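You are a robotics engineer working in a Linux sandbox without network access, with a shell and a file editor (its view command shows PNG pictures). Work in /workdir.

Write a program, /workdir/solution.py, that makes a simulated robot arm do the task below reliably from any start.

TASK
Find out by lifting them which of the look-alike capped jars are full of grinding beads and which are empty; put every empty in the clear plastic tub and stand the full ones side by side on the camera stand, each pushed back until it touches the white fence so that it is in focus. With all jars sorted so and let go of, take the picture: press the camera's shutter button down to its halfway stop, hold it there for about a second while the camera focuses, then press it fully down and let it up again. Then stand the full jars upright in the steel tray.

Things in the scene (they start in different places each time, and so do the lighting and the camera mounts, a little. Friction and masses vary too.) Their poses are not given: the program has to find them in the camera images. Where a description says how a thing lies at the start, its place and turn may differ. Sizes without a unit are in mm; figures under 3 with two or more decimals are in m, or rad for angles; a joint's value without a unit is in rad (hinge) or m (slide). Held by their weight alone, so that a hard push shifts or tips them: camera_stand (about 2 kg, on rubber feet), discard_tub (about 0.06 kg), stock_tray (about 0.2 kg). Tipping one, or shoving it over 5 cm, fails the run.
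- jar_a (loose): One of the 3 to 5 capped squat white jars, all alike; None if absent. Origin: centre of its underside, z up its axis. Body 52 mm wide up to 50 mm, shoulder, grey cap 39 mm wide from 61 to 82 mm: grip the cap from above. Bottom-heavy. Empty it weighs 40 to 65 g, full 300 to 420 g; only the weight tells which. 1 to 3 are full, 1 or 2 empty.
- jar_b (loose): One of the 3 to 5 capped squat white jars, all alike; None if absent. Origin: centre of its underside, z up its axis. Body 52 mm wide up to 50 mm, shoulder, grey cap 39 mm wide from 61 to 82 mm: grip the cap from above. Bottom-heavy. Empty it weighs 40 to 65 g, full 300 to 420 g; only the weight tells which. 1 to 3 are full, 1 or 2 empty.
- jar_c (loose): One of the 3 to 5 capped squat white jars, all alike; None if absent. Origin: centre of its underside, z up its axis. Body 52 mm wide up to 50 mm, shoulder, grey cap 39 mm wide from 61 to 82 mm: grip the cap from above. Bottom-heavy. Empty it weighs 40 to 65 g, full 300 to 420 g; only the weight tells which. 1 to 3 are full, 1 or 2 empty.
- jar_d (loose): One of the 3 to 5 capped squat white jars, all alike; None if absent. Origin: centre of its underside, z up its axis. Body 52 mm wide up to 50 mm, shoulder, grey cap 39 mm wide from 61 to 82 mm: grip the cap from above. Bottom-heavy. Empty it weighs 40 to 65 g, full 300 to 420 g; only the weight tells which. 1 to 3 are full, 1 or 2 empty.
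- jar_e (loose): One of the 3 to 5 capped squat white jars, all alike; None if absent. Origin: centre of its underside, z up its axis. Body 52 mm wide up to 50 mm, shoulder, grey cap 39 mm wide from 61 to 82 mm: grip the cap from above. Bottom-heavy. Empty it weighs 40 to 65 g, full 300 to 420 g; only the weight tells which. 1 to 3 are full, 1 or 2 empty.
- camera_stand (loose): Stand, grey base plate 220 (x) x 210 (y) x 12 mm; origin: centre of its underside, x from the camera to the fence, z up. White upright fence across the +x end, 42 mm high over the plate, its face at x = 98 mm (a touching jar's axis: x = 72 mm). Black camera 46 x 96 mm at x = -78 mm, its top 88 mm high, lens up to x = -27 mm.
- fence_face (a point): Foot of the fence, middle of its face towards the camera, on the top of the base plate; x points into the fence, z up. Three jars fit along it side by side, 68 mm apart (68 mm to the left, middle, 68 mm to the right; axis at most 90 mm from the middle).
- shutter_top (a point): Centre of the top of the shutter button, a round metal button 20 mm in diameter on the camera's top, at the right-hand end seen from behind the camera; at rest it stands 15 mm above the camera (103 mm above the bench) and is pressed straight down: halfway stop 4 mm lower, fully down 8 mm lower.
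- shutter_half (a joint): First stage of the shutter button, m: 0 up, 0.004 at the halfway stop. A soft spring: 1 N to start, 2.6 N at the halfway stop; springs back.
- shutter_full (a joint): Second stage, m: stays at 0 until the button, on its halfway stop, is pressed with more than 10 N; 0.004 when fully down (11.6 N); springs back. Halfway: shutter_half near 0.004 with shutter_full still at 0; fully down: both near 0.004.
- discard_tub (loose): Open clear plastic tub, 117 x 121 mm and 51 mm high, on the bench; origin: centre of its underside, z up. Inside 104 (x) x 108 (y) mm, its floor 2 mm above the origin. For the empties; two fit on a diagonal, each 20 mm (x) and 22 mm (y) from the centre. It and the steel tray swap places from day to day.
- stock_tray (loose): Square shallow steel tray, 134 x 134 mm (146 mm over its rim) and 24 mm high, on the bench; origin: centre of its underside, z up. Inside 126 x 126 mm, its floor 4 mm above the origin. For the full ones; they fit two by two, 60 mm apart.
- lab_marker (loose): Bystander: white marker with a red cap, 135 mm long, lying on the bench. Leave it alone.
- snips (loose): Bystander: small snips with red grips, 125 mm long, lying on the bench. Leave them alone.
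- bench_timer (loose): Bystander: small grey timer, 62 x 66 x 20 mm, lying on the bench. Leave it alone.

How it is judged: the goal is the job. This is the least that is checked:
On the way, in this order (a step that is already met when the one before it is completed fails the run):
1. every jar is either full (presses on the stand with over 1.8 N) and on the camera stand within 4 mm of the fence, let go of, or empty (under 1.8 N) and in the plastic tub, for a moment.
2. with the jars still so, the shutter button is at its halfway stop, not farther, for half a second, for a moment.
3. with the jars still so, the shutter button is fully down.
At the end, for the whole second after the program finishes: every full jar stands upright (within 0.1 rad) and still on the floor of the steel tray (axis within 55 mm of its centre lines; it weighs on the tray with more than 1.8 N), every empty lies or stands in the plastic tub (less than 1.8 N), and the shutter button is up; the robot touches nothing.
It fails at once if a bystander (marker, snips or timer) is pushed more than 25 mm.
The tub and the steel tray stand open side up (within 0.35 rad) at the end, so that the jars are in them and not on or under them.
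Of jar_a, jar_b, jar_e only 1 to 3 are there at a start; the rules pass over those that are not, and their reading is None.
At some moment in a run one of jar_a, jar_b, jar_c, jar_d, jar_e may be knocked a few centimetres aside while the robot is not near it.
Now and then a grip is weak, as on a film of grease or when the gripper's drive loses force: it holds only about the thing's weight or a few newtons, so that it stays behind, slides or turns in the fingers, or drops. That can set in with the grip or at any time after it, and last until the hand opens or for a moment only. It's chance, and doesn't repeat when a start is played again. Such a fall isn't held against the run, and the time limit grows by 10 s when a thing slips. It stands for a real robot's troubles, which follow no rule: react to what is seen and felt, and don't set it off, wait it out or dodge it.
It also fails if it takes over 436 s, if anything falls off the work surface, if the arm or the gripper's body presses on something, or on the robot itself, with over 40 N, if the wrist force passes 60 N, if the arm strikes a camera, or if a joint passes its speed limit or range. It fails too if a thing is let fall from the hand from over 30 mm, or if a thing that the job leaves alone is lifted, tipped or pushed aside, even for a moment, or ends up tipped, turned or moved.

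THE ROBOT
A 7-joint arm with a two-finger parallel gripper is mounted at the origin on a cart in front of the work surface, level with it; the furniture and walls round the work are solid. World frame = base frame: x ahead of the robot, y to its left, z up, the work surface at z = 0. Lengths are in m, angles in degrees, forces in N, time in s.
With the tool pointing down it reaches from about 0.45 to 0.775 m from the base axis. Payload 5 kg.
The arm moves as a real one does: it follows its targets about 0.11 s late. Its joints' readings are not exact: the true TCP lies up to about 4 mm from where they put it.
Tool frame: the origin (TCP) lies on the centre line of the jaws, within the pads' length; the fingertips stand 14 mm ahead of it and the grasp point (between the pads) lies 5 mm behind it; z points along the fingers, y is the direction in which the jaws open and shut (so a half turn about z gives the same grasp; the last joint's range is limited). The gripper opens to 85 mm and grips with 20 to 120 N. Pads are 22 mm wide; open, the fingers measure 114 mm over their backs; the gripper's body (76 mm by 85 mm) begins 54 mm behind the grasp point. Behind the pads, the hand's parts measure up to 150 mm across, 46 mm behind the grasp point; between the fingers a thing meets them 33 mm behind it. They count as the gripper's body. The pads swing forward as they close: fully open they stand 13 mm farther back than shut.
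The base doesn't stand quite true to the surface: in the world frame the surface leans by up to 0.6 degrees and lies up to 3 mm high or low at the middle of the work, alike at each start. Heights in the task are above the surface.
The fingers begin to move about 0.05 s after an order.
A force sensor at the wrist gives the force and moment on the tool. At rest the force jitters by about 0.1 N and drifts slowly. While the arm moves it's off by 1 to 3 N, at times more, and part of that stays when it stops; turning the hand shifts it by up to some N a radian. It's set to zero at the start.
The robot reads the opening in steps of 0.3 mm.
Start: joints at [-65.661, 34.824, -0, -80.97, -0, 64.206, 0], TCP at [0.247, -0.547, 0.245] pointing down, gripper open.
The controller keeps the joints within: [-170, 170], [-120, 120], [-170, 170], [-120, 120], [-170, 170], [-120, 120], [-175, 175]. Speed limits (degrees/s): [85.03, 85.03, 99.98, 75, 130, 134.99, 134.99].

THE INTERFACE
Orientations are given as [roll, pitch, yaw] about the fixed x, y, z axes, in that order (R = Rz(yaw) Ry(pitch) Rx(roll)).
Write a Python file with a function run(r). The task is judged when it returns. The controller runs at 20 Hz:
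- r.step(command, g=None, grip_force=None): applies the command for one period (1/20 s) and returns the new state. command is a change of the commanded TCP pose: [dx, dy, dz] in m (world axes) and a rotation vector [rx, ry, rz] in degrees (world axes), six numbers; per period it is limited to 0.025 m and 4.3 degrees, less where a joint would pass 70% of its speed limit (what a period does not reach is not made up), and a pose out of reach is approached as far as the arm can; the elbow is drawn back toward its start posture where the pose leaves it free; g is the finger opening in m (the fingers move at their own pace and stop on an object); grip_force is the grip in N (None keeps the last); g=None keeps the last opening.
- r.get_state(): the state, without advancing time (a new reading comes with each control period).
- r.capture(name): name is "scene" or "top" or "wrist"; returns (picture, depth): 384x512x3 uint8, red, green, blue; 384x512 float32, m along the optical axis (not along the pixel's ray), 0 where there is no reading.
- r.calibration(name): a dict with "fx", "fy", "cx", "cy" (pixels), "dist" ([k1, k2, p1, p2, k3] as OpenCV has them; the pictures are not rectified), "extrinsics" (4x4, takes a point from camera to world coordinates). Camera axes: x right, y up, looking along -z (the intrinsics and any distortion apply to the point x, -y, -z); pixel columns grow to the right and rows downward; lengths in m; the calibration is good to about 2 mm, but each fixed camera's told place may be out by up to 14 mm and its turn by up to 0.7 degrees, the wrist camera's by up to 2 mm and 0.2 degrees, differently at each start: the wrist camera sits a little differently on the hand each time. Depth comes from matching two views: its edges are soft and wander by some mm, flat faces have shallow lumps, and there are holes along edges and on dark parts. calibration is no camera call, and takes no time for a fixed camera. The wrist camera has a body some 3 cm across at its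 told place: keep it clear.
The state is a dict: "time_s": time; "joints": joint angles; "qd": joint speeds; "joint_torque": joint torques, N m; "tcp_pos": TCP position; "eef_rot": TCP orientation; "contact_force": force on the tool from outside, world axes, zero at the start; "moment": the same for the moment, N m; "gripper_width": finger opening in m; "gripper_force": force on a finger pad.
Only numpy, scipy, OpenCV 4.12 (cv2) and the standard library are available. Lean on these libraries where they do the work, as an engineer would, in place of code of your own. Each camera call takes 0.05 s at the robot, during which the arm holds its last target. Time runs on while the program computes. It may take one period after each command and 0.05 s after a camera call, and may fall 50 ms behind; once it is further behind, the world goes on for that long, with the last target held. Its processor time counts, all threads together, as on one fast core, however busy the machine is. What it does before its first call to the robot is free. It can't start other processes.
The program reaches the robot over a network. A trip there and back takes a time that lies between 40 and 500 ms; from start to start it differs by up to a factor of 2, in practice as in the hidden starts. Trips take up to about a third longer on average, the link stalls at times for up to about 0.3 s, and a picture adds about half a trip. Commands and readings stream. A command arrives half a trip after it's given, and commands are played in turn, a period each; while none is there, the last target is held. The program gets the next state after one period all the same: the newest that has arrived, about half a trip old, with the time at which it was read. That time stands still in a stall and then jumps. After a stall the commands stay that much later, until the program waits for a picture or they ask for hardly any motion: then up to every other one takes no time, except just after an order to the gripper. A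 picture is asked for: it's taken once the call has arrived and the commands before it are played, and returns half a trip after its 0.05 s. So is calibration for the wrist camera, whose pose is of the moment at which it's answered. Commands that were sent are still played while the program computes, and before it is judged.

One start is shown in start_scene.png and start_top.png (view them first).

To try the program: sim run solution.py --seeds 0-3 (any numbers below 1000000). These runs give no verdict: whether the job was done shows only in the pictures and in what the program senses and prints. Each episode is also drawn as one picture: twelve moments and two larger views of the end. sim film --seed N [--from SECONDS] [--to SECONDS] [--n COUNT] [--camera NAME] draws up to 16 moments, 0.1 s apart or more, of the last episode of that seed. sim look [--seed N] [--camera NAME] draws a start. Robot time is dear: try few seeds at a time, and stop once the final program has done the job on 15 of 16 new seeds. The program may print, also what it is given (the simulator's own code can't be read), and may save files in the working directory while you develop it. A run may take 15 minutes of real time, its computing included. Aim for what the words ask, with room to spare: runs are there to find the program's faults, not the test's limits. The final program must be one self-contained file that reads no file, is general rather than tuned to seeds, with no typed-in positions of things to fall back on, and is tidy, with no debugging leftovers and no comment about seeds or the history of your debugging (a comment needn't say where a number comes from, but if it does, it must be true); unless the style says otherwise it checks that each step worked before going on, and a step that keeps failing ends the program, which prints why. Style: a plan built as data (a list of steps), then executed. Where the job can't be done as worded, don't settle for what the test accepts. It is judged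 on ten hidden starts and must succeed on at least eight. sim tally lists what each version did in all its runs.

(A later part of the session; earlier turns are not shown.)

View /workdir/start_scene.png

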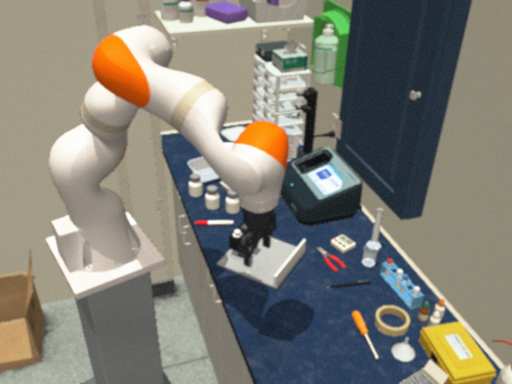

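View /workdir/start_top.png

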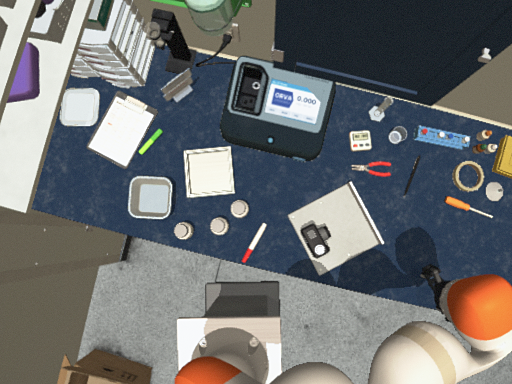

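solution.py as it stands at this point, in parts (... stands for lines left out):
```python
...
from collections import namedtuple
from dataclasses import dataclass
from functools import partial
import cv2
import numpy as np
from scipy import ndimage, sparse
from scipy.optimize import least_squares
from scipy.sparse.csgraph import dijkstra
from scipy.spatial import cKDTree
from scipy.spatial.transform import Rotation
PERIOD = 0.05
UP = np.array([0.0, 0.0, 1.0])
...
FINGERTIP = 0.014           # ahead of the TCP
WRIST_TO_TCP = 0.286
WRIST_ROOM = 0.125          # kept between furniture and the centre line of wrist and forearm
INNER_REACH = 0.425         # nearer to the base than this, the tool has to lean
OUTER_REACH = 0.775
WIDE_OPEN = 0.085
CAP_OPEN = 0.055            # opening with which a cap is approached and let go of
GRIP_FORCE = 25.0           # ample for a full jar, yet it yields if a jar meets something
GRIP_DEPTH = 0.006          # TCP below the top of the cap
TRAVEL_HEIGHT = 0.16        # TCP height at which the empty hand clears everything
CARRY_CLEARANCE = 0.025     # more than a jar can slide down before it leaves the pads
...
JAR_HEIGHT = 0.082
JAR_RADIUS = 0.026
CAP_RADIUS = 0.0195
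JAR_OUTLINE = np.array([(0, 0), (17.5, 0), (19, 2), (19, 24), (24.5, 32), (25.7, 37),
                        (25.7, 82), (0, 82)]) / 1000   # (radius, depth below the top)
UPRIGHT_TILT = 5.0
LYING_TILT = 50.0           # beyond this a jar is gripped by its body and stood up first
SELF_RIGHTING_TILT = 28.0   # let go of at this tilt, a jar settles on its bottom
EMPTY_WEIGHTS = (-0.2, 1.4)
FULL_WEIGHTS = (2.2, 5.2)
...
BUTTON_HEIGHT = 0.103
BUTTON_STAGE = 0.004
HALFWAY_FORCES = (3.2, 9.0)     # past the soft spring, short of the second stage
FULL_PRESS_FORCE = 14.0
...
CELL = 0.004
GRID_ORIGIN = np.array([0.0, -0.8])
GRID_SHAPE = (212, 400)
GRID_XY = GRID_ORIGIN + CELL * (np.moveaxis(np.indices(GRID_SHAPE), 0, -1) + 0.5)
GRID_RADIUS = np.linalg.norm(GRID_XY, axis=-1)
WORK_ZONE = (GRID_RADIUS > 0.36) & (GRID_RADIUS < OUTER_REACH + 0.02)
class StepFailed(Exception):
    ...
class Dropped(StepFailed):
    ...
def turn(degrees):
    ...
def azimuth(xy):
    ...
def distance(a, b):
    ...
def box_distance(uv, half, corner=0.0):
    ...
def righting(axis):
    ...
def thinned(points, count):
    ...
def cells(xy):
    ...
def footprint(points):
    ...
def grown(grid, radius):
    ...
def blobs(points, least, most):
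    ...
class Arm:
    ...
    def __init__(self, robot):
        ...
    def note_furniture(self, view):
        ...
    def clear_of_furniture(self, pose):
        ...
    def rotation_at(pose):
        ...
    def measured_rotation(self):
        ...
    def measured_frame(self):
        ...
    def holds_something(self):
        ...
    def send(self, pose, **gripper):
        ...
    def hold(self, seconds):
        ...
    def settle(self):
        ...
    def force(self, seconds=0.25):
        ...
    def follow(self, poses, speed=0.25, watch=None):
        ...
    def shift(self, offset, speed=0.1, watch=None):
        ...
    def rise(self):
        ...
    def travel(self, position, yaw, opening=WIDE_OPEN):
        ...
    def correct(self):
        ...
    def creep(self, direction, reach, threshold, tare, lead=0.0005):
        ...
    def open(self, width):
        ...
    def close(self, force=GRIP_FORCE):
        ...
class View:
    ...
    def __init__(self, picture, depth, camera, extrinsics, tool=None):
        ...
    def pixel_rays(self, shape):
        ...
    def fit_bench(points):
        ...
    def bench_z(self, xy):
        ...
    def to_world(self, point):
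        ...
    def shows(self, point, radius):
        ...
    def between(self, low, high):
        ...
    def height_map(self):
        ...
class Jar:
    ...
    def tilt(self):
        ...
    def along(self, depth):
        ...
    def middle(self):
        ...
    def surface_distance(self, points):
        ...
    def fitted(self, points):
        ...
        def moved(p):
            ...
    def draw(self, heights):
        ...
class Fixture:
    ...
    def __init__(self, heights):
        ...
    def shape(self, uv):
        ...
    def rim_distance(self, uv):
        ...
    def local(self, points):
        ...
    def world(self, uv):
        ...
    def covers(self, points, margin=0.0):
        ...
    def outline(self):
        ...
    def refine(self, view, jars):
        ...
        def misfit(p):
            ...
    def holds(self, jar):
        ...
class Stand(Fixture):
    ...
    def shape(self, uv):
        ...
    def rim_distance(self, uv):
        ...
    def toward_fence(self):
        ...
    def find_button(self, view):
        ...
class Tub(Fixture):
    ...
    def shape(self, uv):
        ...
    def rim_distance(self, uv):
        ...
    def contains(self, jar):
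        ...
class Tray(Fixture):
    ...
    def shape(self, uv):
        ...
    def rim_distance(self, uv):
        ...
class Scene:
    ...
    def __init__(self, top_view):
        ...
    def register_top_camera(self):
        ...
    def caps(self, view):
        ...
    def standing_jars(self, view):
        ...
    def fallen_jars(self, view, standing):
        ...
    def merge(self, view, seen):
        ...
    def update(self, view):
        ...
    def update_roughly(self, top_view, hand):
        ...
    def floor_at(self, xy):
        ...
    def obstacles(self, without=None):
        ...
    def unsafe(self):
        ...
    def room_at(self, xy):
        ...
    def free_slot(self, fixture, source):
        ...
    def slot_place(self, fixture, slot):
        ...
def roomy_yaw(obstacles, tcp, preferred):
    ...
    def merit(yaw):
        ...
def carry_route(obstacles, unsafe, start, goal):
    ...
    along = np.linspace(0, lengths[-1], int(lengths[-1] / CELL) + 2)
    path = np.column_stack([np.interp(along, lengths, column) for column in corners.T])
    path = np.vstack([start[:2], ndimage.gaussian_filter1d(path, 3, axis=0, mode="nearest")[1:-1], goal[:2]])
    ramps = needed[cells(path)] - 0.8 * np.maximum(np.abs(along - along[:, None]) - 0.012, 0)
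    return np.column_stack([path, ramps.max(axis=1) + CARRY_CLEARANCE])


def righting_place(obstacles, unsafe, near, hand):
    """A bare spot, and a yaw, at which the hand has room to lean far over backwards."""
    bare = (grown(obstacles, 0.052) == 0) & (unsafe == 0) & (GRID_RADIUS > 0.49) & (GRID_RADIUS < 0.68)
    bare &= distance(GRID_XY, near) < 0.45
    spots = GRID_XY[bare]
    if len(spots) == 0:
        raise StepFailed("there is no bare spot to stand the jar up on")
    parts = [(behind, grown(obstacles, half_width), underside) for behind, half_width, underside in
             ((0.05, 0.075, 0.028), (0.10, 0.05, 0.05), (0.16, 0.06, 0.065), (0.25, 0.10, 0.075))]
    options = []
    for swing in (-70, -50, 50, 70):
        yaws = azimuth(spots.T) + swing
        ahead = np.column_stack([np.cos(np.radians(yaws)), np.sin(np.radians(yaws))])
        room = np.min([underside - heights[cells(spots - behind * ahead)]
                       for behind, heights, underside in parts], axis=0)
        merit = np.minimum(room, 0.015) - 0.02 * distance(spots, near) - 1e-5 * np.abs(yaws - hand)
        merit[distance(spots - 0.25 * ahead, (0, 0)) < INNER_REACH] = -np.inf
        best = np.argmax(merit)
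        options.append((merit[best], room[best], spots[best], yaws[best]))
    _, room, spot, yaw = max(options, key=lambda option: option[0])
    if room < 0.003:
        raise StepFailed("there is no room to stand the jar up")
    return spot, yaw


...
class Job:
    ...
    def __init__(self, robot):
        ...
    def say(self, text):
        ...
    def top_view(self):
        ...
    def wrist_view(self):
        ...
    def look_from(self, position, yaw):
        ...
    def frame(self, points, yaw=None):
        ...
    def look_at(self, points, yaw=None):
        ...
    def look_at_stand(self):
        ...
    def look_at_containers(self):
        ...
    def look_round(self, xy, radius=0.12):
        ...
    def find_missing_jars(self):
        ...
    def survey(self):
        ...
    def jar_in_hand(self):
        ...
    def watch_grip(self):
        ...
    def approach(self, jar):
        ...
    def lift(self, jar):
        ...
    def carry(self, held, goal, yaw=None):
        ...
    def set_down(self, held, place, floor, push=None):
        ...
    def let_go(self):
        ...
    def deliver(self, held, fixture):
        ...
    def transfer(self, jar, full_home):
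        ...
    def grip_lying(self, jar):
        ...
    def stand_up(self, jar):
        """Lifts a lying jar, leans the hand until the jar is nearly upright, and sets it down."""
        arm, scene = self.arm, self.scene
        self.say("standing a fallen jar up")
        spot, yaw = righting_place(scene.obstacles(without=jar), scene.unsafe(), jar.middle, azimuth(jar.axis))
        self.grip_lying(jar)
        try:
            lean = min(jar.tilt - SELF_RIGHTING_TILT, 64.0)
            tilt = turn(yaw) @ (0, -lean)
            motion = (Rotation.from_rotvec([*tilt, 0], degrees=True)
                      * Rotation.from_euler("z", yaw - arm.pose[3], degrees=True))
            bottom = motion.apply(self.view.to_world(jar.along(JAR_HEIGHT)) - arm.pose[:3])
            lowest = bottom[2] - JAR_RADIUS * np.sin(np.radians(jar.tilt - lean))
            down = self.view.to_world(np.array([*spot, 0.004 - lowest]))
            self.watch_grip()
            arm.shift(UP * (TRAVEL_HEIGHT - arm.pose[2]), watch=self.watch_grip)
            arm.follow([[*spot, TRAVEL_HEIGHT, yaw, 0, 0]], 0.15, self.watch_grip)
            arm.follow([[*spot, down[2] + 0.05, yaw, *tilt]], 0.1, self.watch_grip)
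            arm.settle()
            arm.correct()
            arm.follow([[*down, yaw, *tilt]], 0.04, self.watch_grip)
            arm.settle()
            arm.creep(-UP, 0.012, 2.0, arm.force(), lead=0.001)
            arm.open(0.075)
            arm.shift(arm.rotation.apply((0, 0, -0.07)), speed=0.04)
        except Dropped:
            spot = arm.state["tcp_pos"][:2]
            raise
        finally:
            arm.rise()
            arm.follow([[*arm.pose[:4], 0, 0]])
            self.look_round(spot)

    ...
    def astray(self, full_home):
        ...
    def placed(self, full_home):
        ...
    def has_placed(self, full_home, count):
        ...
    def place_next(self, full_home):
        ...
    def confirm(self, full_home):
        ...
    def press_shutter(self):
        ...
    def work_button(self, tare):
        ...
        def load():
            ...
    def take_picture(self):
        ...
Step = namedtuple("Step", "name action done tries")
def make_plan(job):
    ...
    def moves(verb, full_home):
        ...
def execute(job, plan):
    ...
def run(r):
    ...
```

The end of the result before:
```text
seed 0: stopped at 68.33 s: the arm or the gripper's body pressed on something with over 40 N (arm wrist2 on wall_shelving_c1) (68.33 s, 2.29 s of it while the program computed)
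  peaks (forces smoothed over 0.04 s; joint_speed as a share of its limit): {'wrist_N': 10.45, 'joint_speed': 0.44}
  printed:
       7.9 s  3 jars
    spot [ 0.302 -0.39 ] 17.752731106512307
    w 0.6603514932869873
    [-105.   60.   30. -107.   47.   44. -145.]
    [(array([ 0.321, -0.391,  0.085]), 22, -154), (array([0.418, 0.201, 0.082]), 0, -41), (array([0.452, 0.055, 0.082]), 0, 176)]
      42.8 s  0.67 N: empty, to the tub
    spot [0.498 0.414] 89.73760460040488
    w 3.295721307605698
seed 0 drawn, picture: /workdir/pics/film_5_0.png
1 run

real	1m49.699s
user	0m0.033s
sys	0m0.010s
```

```bash
cd /workdir; sim film --seed 0 --from 20 --to 50 --n 16 --camera scene
```

View /workdir/pics/part_4_0.png

```text
picture: /workdir/pics/part_4_0.png
```

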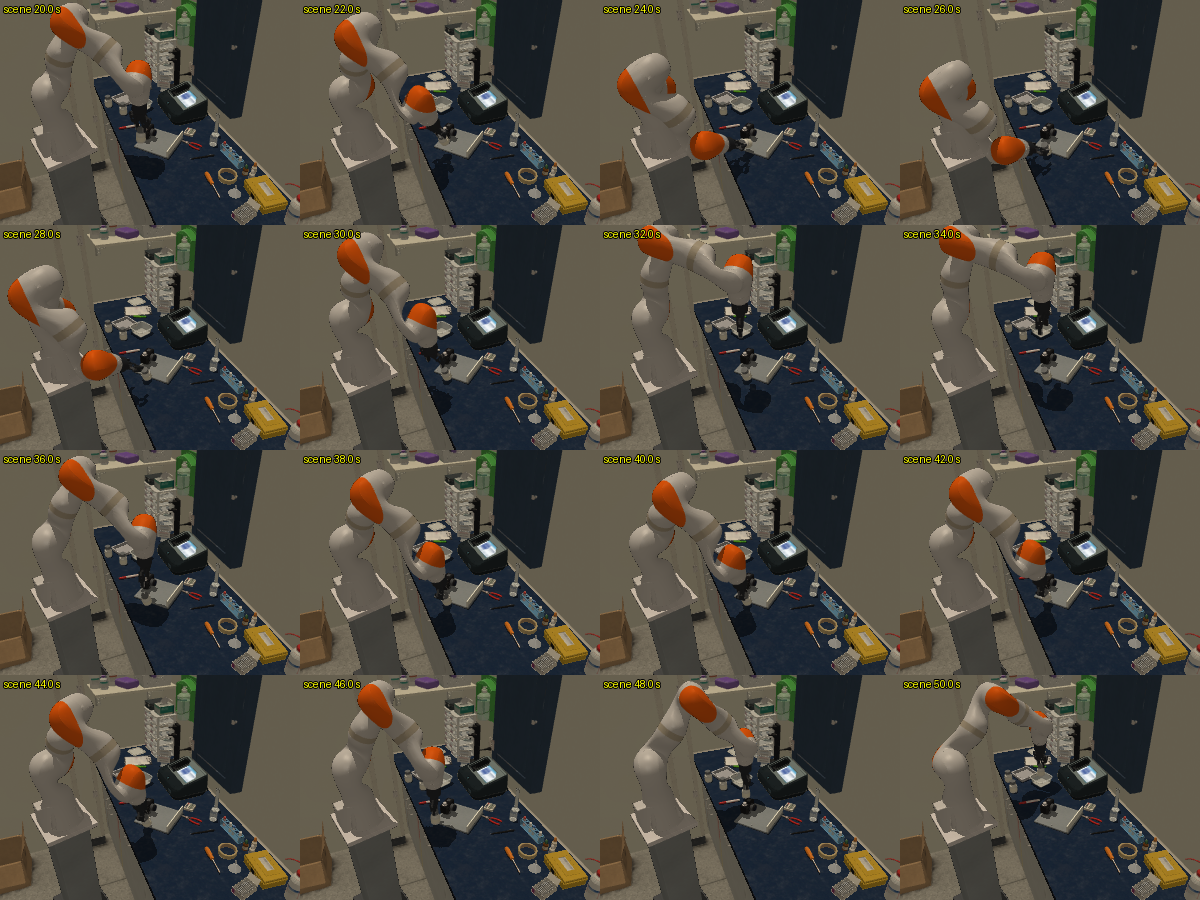

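```bash
cd /workdir; python3 - <<'E'
s=open('solution.py').read()
def rep(a,b):
    global s
    assert s.count(a)==1,(s.count(a),a)
    s=s.replace(a,b)
rep("distance(GRID_XY, near) < 0.45","distance(GRID_XY, near) < 0.28")
rep('''"""A bare spot, and a yaw, at which the hand has room to lean far over backwards."""
    bare = (grown(obstacles, 0.052) == 0)''','''"""A bare spot, and a yaw, at which the hand has room to lean far over backwards."""
    bare = (grown(obstacles, 0.064) == 0)''')
rep("scene.unsafe(), jar.middle, azimuth(jar.axis))","scene.unsafe(), scene.stand.xy)")
rep("def righting_place(obstacles, unsafe, near, hand):","def righting_place(obstacles, unsafe, near):")
rep(" - 1e-5 * np.abs(yaws - hand)","")
open('solution.py','w').write(s)
E
cat > t_lying.py <<'E'
# development harness: lays jars on their side, then has the program stand them up
import numpy as np, types, sys, pickle
S=types.ModuleType('S'); sys.modules['S']=S; exec(open('/workdir/solution.py').read(),S.__dict__)
def run(r):
    job=S.Job(r); job.survey(); arm,sc=job.arm,job.scene
    for k in range(2):
        jar=job.approach(min([j for j in sc.jars if j.home is None],key=lambda j:j.top[1]))
        spot=np.array([.28,-.47]); y2=0 if k==0 else 10
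        print('w',job.lift(jar)); arm.close(70); arm.rise(); arm.shift([0,0,.03]); arm.follow([[*spot,.19,y2,0,0]])
        tilt=S.turn(y2)@(0,-78)
        arm.follow([[*spot,.12,y2,*tilt]]); arm.follow([[*spot,.052,y2,*tilt]],.05); arm.settle(); print(arm.state['joints'].round())
        arm.open(.085); arm.shift(arm.rotation.apply((0,0,-.03))); arm.rise(); arm.follow([[*arm.pose[:4],0,0]])
        job.look_round(spot); job.say(str([(j.top.round(3),round(j.tilt),round(S.azimuth(j.axis))) for j in sc.jars]))
        job.find_missing_jars()
        for j in list(sc.jars):
            if j.tilt>50:
                o=arm.creep
                def c(*a,**k):
                    z=arm.pose[2];x=o(*a,**k);print('creep',x,arm.pose.round(3),z-arm.pose[2],arm.state['joints'].round(),arm.state['gripper_width']);return x
                arm.creep=c
                j=job.approach(j); print(j)
                job.stand_up(j); arm.creep=o
                job.say(str([(j.top.round(3),round(j.tilt)) for j in sc.jars]))
        if k==0:
            j=min(sc.jars,key=lambda j:S.distance(j.middle,spot)); job.transfer(job.approach(j),sc.stand)
E
time sim run t_lying.py --seeds 0-0
```

```text
seed 0: ran (162.2 s, 3.38 s of it while the program computed)
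  peaks (forces smoothed over 0.04 s; joint_speed as a share of its limit): {'wrist_N': 13.37, 'joint_speed': 0.6}
  printed:
       7.9 s  3 jars
    w 0.6363999740132459
    [-121.   81.   38.  -99.   53.   46. -156.]
      35.9 s  [(array([ 0.258, -0.473,  0.026]), 90, -180), (array([0.418, 0.201, 0.082]), 0, -41), (array([0.453, 0.055, 0.082]), 1, -53)]
    Jar(top=array([ 0.25765581, -0.47343267,  0.02584172]), axis=array([-0.99989194, -0.01332483, -0.00620919]), home=None)
      38.4 s  standing a fallen jar up
    creep True [ 3.0200e-01 -4.1800e-01  3.7000e-02  1.5848e+01  1.7028e+01 -5.9986e+01] 0.006145400960965344 [-112.   71.   36. -100.   37.   42. -141.] 0.050511999999999994
      69.6 s  [(array([ 0.282, -0.424,  0.082]), 1), (array([0.418, 0.201, 0.082]), 0), (array([0.453, 0.055, 0.082]), 1)]
      78.9 s  0.68 N: empty, to the tub
      95.0 s  the floor was not felt
    w 3.940267981133658
    [-113.   78.   31.  -91.   50.   59. -151.]
     126.4 s  [(array([ 0.261, -0.476,  0.026]), 90, -169), (array([0.605, 0.063, 0.084]), 0, 86), (array([0.418, 0.201, 0.082]), 0, -41)]
    Jar(top=array([ 0.26006406, -0.47616792,  0.02616724]), axis=array([-9.84545784e-01, -1.75127168e-01,  2.72220576e-04]), home=None)
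     129.0 s  standing a fallen jar up
    creep True [ 3.0200e-01 -4.1800e-01  3.7000e-02  1.5848e+01  1.6927e+01 -5.9628e+01] 0.006401914199942911 [-111.   71.   36. -100.   38.   42. -142.] 0.050511999999999994
     160.6 s  [(array([ 0.283, -0.429,  0.082]), 1), (array([0.605, 0.063, 0.084]), 0), (array([0.418, 0.201, 0.082]), 0)]
seed 0 drawn, picture: /workdir/pics/film_6_0.png
1 run

real	3m57.412s
user	0m0.028s
sys	0m0.009s
```

```bash
cd /workdir; time sim run solution.py --seeds 2-5
```

```text
seed 2: ran (220.69 s, 5.2 s of it while the program computed)
  peaks (forces smoothed over 0.04 s; joint_speed as a share of its limit): {'wrist_N': 21.66, 'joint_speed': 0.45}
  printed:
       8.1 s  4 jars
       8.1 s  survey the bench: done
      17.9 s  0.72 N: empty, to the tub
      29.5 s  sort: 1 of 4 in place: done
      38.6 s  3.14 N: full, to the stand
      56.0 s  sort: 2 of 4 in place: done
      67.8 s  3.90 N: full, to the stand
      84.9 s  sort: 3 of 4 in place: done
      94.3 s  3.19 N: full, to the stand
     109.6 s  sort: 4 of 4 in place: done
     133.6 s  shutter halfway: 4.0 mm, 4.3 to 4.4 N
     136.9 s  shutter down: 4.3 mm more, 15.2 N
     140.5 s  take the picture: done
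     150.3 s  3.19 N: full, to the tray
     165.5 s  stow: 2 of 4 in place: done
     176.5 s  3.79 N: full, to the tray
     190.9 s  stow: 3 of 4 in place: done
     202.1 s  3.27 N: full, to the tray
     216.8 s  stow: 4 of 4 in place: done
     219.1 s  check the tray and the tub: done
     219.1 s  job done
seed 3: ran (200.57 s, 4.82 s of it while the program computed)
  peaks (forces smoothed over 0.04 s; joint_speed as a share of its limit): {'wrist_N': 20.64, 'joint_speed': 0.51}
  printed:
       7.2 s  4 jars
       7.2 s  survey the bench: done
      16.4 s  0.62 N: empty, to the tub
      28.2 s  sort: 1 of 4 in place: done
      37.0 s  3.99 N: full, to the stand
      54.7 s  sort: 2 of 4 in place: the jars are not yet seen in place
      64.1 s  0.62 N: empty, to the tub
      74.2 s  sort: 2 of 4 in place: done
      82.6 s  3.54 N: full, to the stand
      98.5 s  sort: 3 of 4 in place: done
     108.1 s  0.67 N: empty, to the tub
     119.0 s  sort: 4 of 4 in place: done
     141.9 s  shutter halfway: 4.1 mm, 4.6 to 4.6 N
     144.8 s  shutter down: 4.3 mm more, 16.2 N
     148.2 s  take the picture: done
     156.8 s  3.57 N: full, to the tray
     171.5 s  stow: 3 of 4 in place: done
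     181.9 s  3.92 N: full, to the tray
     196.7 s  stow: 4 of 4 in place: done
     199.0 s  check the tray and the tub: done
     199.0 s  job done
seed 4: ran (266.44 s, 6.38 s of it while the program computed)
  peaks (forces smoothed over 0.04 s; joint_speed as a share of its limit): {'wrist_N': 21.47, 'joint_speed': 0.62}
  printed:
       8.5 s  5 jars
       8.5 s  survey the bench: done
      18.4 s  3.85 N: full, to the stand
      37.1 s  sort: 1 of 5 in place: done
      48.6 s  0.63 N: empty, to the tub
      61.3 s  sort: 2 of 5 in place: done
      70.8 s  0.71 N: empty, to the tub
      83.6 s  sort: 3 of 5 in place: done
      93.0 s  3.44 N: full, to the stand
     110.2 s  sort: 4 of 5 in place: done
     120.4 s  3.70 N: full, to the stand
     137.5 s  sort: 5 of 5 in place: done
     161.4 s  shutter halfway: 4.0 mm, 3.7 to 3.8 N
     164.9 s  shutter down: 4.4 mm more, 15.7 N
     168.6 s  take the picture: done
     178.4 s  3.75 N: full, to the tray
     193.0 s  stow: 3 of 5 in place: done
     204.2 s  3.47 N: full, to the tray
     219.7 s  stow: 4 of 5 in place: done
     238.3 s  stow: 5 of 5 in place: the jar slid 13 mm in the fingers
     247.2 s  3.75 N: full, to the tray
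     262.3 s  stow: 5 of 5 in place: done
     264.7 s  check the tray and the tub: done
     264.7 s  job done
seed 5: ran (154.87 s, 4.0 s of it while the program computed)
  peaks (forces smoothed over 0.04 s; joint_speed as a share of its limit): {'wrist_N': 21.82, 'joint_speed': 0.7}
  printed:
       8.0 s  3 jars
       8.0 s  survey the bench: done
      17.2 s  3.23 N: full, to the stand
      38.5 s  sort: 1 of 3 in place: done
      48.4 s  0.68 N: empty, to the tub
      59.0 s  sort: 2 of 3 in place: done
      68.1 s  0.59 N: empty, to the tub
      79.6 s  sort: 3 of 3 in place: the jars are not yet seen in place
      87.7 s  0.82 N: empty, to the tub
      99.8 s  the floor was not felt
     102.6 s  sort: 3 of 3 in place: done
     124.3 s  shutter halfway: 4.1 mm, 5.0 to 5.1 N
     127.4 s  shutter down: 4.3 mm more, 14.9 N
     130.9 s  take the picture: done
     139.7 s  3.17 N: full, to the tray
     151.3 s  stow: 3 of 3 in place: done
     153.3 s  check the tray and the tub: done
     153.3 s  job done
seed 2 drawn, picture: /workdir/pics/film_10_2.png
seed 3 drawn, picture: /workdir/pics/film_10_3.png
seed 4 drawn, picture: /workdir/pics/film_10_4.png
seed 5 drawn, picture: /workdir/pics/film_10_5.png
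4 run

real	6m36.238s
user	0m0.034s
sys	0m0.008s
```

```bash
cd /workdir; cat > ends.py <<'E'
import sys,cv2,numpy as np
ims=[]
for f in sys.argv[1:]:
    i=cv2.imread(f)[675:]; cv2.putText(i,f[5:],(150,20),0,.6,(0,255,255),2); ims.append(cv2.resize(i,None,fx=.8,fy=.8))
if len(ims)%2: ims.append(ims[0]*0)
cv2.imwrite('m.png',np.vstack([np.hstack(ims[k:k+2]) for k in range(0,len(ims),2)]))
E
python3 ends.py pics/film_10_*.png; sim film --seed 5 --from 72 --to 102 --n 16 --camera wrist; sim film --seed 3 --from 26 --to 64 --n 16 --camera top
```

View /workdir/m.png

View /workdir/pics/part_5_5.png

View /workdir/pics/part_6_3.png

```text
picture: /workdir/pics/part_5_5.png
picture: /workdir/pics/part_6_3.png
```

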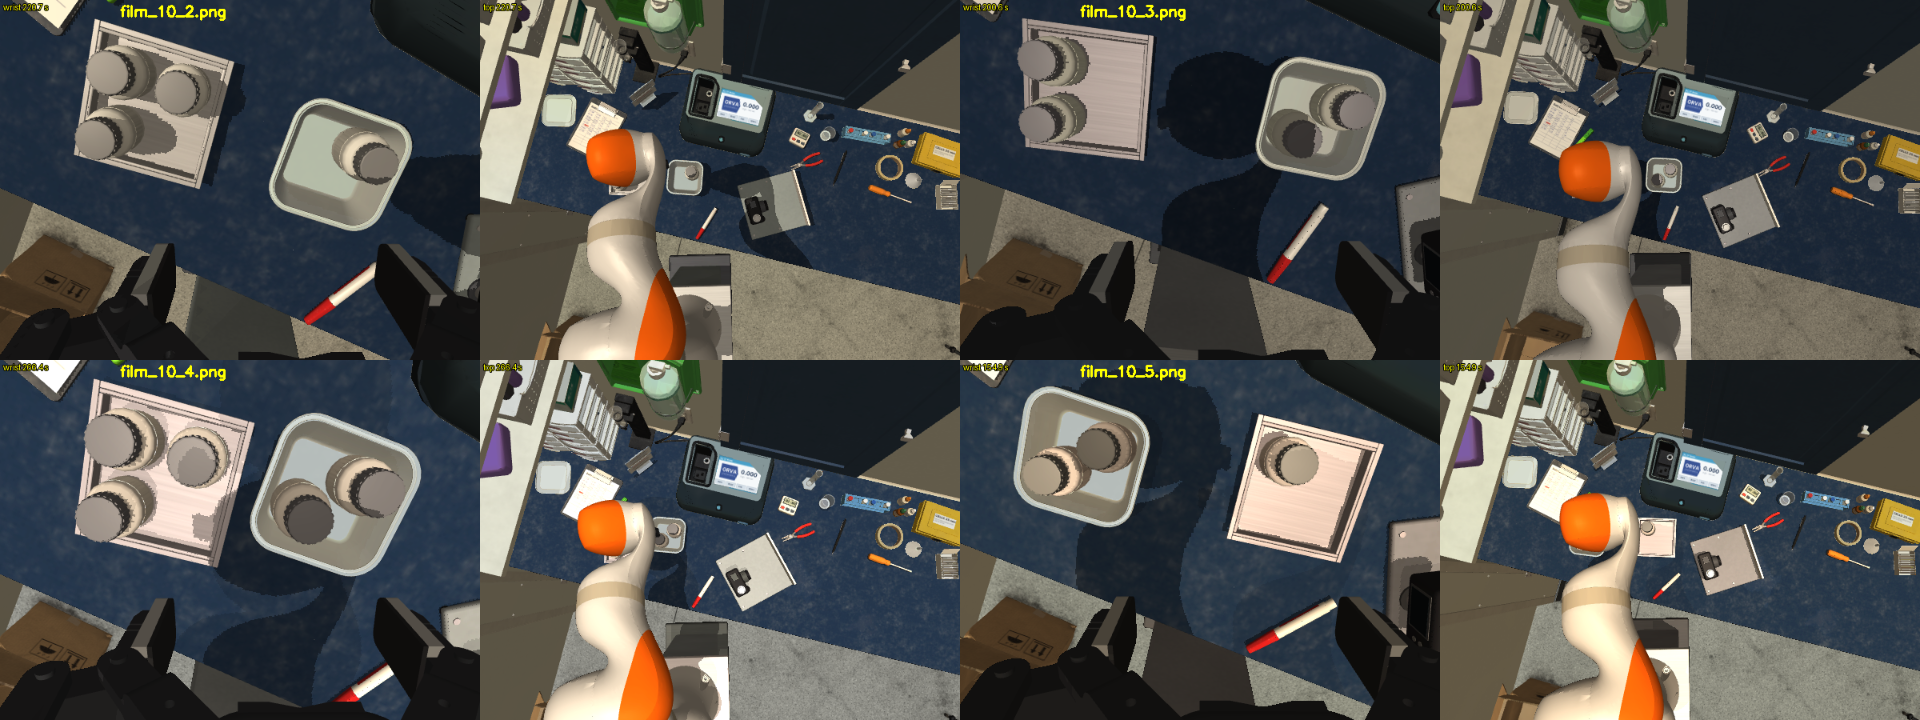

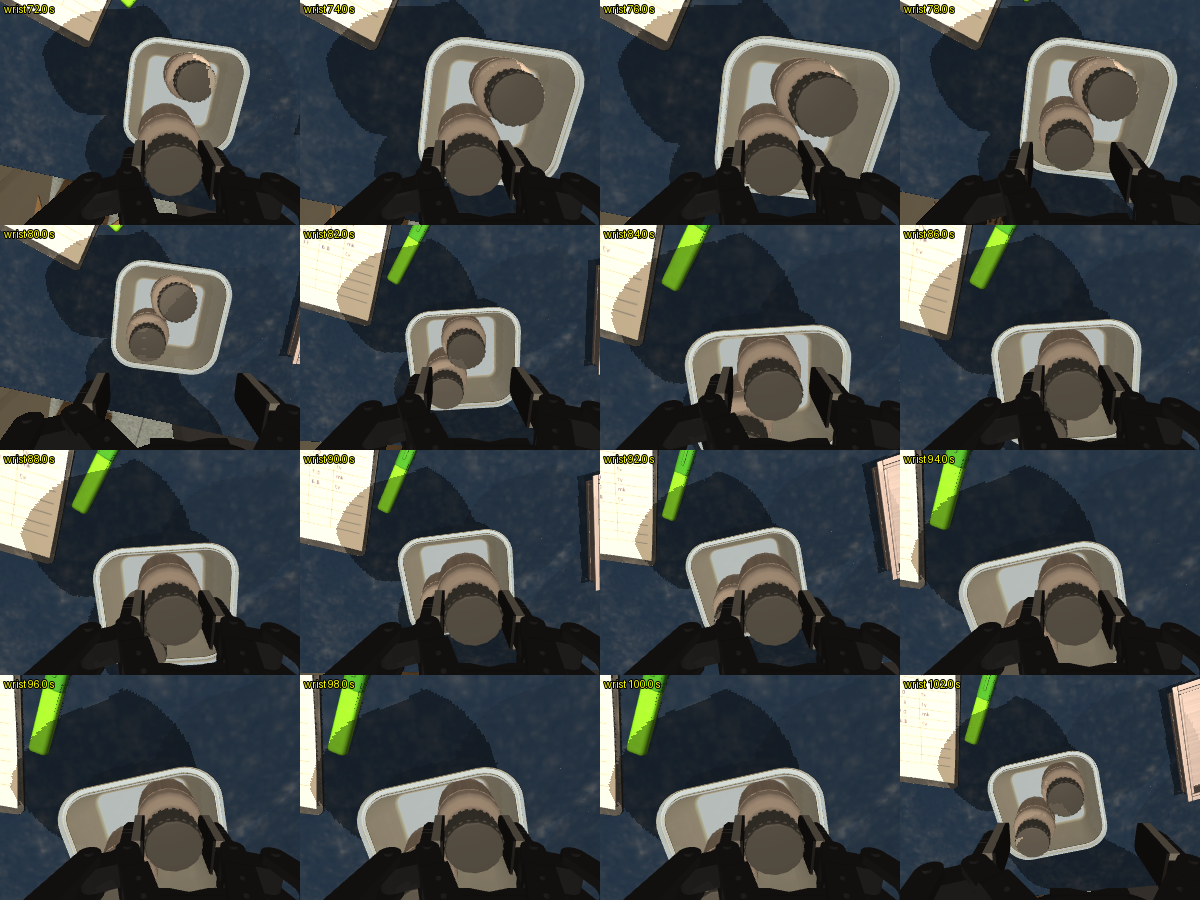

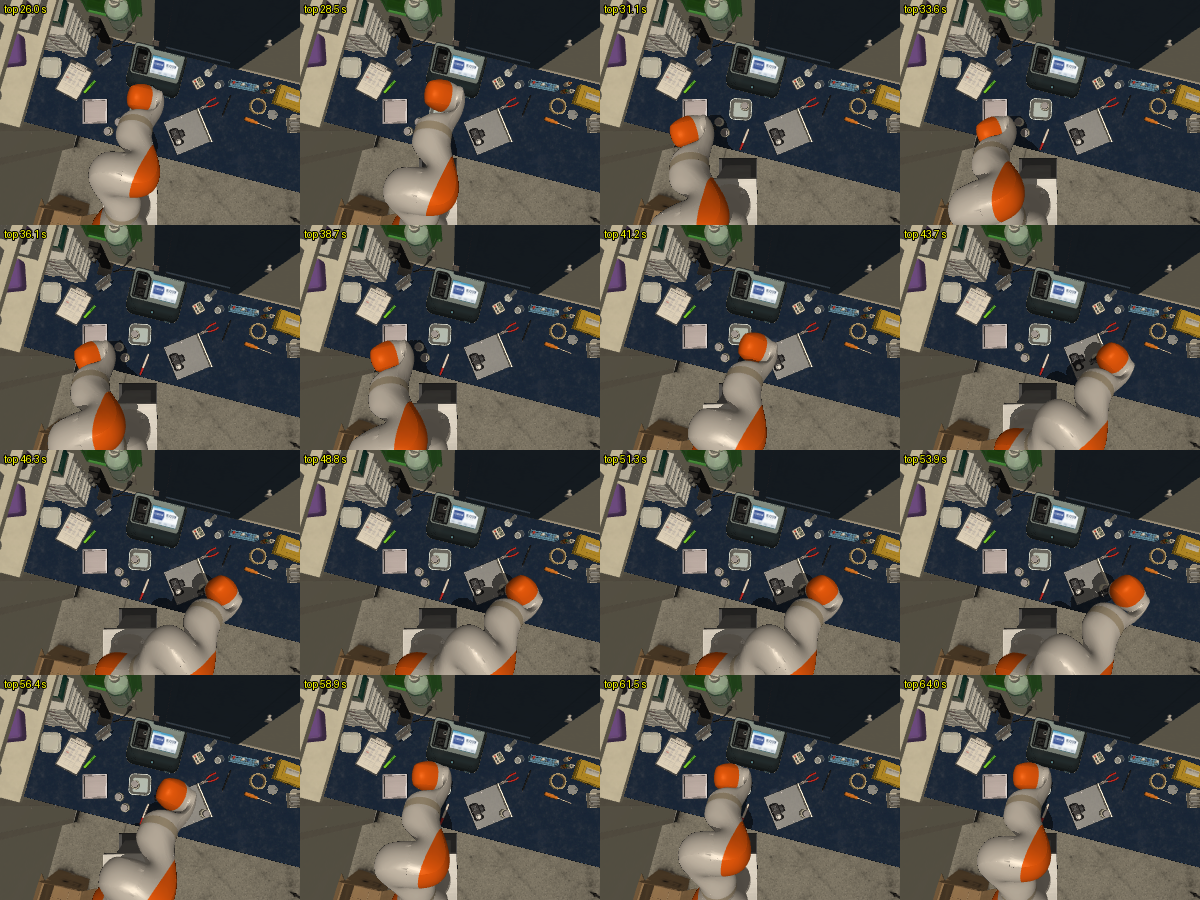

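```bash
cd /workdir; cat > t_log.py <<'E'
# development harness: logs set-downs during the sort
import numpy as np, types, sys
np.set_printoptions(precision=1,suppress=True,linewidth=200)
S=types.ModuleType('S'); sys.modules['S']=S; exec(open('/workdir/solution.py').read(),S.__dict__)
def run(r):
    job=S.Job(r); job.survey(); arm,sc=job.arm,job.scene
    oc=arm.creep; oh=arm.send; tr=[]
    def send(*a,**k): oh(*a,**k); tr.append((arm.state['tcp_pos'].copy(),arm.state['contact_force'].copy(),arm.pose[:3].copy()))
    arm.send=send
    def c(d,reach,th,tare,**k):
        tr.clear(); p=arm.state['tcp_pos'].copy(); t=arm.state['time_s']; x=oc(d,reach,th,tare,**k)
        print('  creep',d.round(1),x,'tare',tare,round((arm.state['tcp_pos']-p)@d*1000,2),round(arm.state['time_s']-t,1),'s',[(round(float((q-p)@d*1000),1),round(float((tare-f)@d),1)) for q,f,_ in tr[::8]]); return x
    arm.creep=c
    os_=job.set_down
    def sd(held,place,floor,push=None):
        print('  setdown tilt',round(held.tilt,1),'under',(held.along(.082)-[*place,floor])*1000,'tub',sc.tub.xy*1000,round(sc.tub.yaw,1),'local',sc.tub.local(place)*1000,'stand',sc.stand.xy*1000); os_(held,place,floor,push)
    job.set_down=sd
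    ou=sc.update
    def up(v):
        ou(v); print('  view',round(arm.state['time_s'],1),'tub',sc.tub.xy*1000,round(sc.tub.yaw,1),[(f.name,f.local(j.top)*1000,round(float(j.top[2])*1000,1),round(float(j.tilt),1),j.home is not None) for j in sc.jars for f in sc.fixtures if f.covers(j.top) and v.shows(j.top,.02)])
    sc.update=up
    S.execute(job,S.make_plan(job)[:sc.count])
E
sim run t_log.py --seeds 5-5
```

```text
seed 5: ran (108.92 s, 3.42 s of it while the program computed)
  peaks (forces smoothed over 0.04 s; joint_speed as a share of its limit): {'wrist_N': 13.82, 'joint_speed': 0.7}
  printed:
       7.9 s  3 jars
      view 10.6 tub [561.4 204. ] 174.2 []
      setdown tilt 0.7 under [ 0.   0.  11.8] tub [561.4 204. ] 174.2 local [123.2   9.9] stand [ 472.5 -310. ]
      creep [-0. -0. -1.] True tare [-0.6 -1.3 -3. ] 1.48 1.6 s [(0.0, -0.1), (0.1, -0.1), (0.6, 0.0), (1.1, 0.1)]
      view 23.3 tub [561.4 203.8] 174.0 []
      23.3 s  sort: 1 of 3 in place: the jar slid 13 mm in the fingers
      view 24.9 tub [561.5 203.9] 174.2 []
      31.3 s  3.15 N: full, to the stand
      setdown tilt 0.6 under [-1.7 12.  26. ] tub [561.5 203.9] 174.2 local [ 73.  610.7] stand [ 471.8 -307.7]
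      creep [ 0.3 -1.   0. ] True tare [-0.8 -1.3 -3. ] 3.21 3.6 s [(0.0, -0.1), (0.0, -0.1), (0.5, -0.1), (1.0, -0.1), (1.4, 0.1), (1.8, 0.1), (2.1, -0.1), (2.6, -0.1), (3.1, 0.5), (3.2, 2.8)]
      creep [-0. -0. -1.] True tare [-1.9  3.  -1.8] 0.83 1.1 s [(-0.0, 0.1), (0.0, -0.2), (0.5, -0.1)]
      view 52.7 tub [561.5 203.9] 174.2 [('stand', array([ 71.5, -67.8]), 94.3, 0.1, True)]
      52.7 s  sort: 1 of 3 in place: done
      view 56.2 tub [561.2 202.2] 173.9 []
      view 66.5 tub [561.3 202. ] 174.0 []
      66.5 s  sort: 2 of 3 in place: the jar is not in the hand
      view 68.9 tub [561.3 202. ] 174.0 []
      75.4 s  0.50 N: empty, to the tub
      setdown tilt 0.4 under [-0.1 -1.  73. ] tub [562.2 202.6] 174.0 local [-19.5 -21.5] stand [ 472.  -308.3]
      creep [-0. -0. -1.] True tare [-0.7 -1.3 -0.3] 1.18 1.5 s [(0.0, 0.0), (0.1, 0.0), (0.6, 0.0), (1.0, -0.1)]
      view 88.0 tub [562.  202.6] 173.9 [('tub', array([-19.9, -21.9]), 84.1, 0.6, True)]
      88.0 s  sort: 2 of 3 in place: done
      view 90.1 tub [561.  201.9] 173.7 []
      96.7 s  0.77 N: empty, to the tub
      setdown tilt 0.6 under [ 0.3 -0.1 73.6] tub [561.4 202.4] 173.7 local [19.5 21.5] stand [ 472.  -308.3]
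      creep [-0. -0. -1.] True tare [-0.7 -1.1 -0.6] 1.15 1.5 s [(0.0, -0.1), (0.1, -0.0), (0.6, -0.0), (1.1, -0.1)]
      view 107.3 tub [561.6 202.5] 173.8 [('tub', array([19. , 21.1]), 84.2, 0.4, True), ('tub', array([-20.1, -21.6]), 84.3, 0.5, True)]
     107.3 s  sort: 3 of 3 in place: done
seed 5 drawn, picture: /workdir/pics/film_11_5.png
1 run
```

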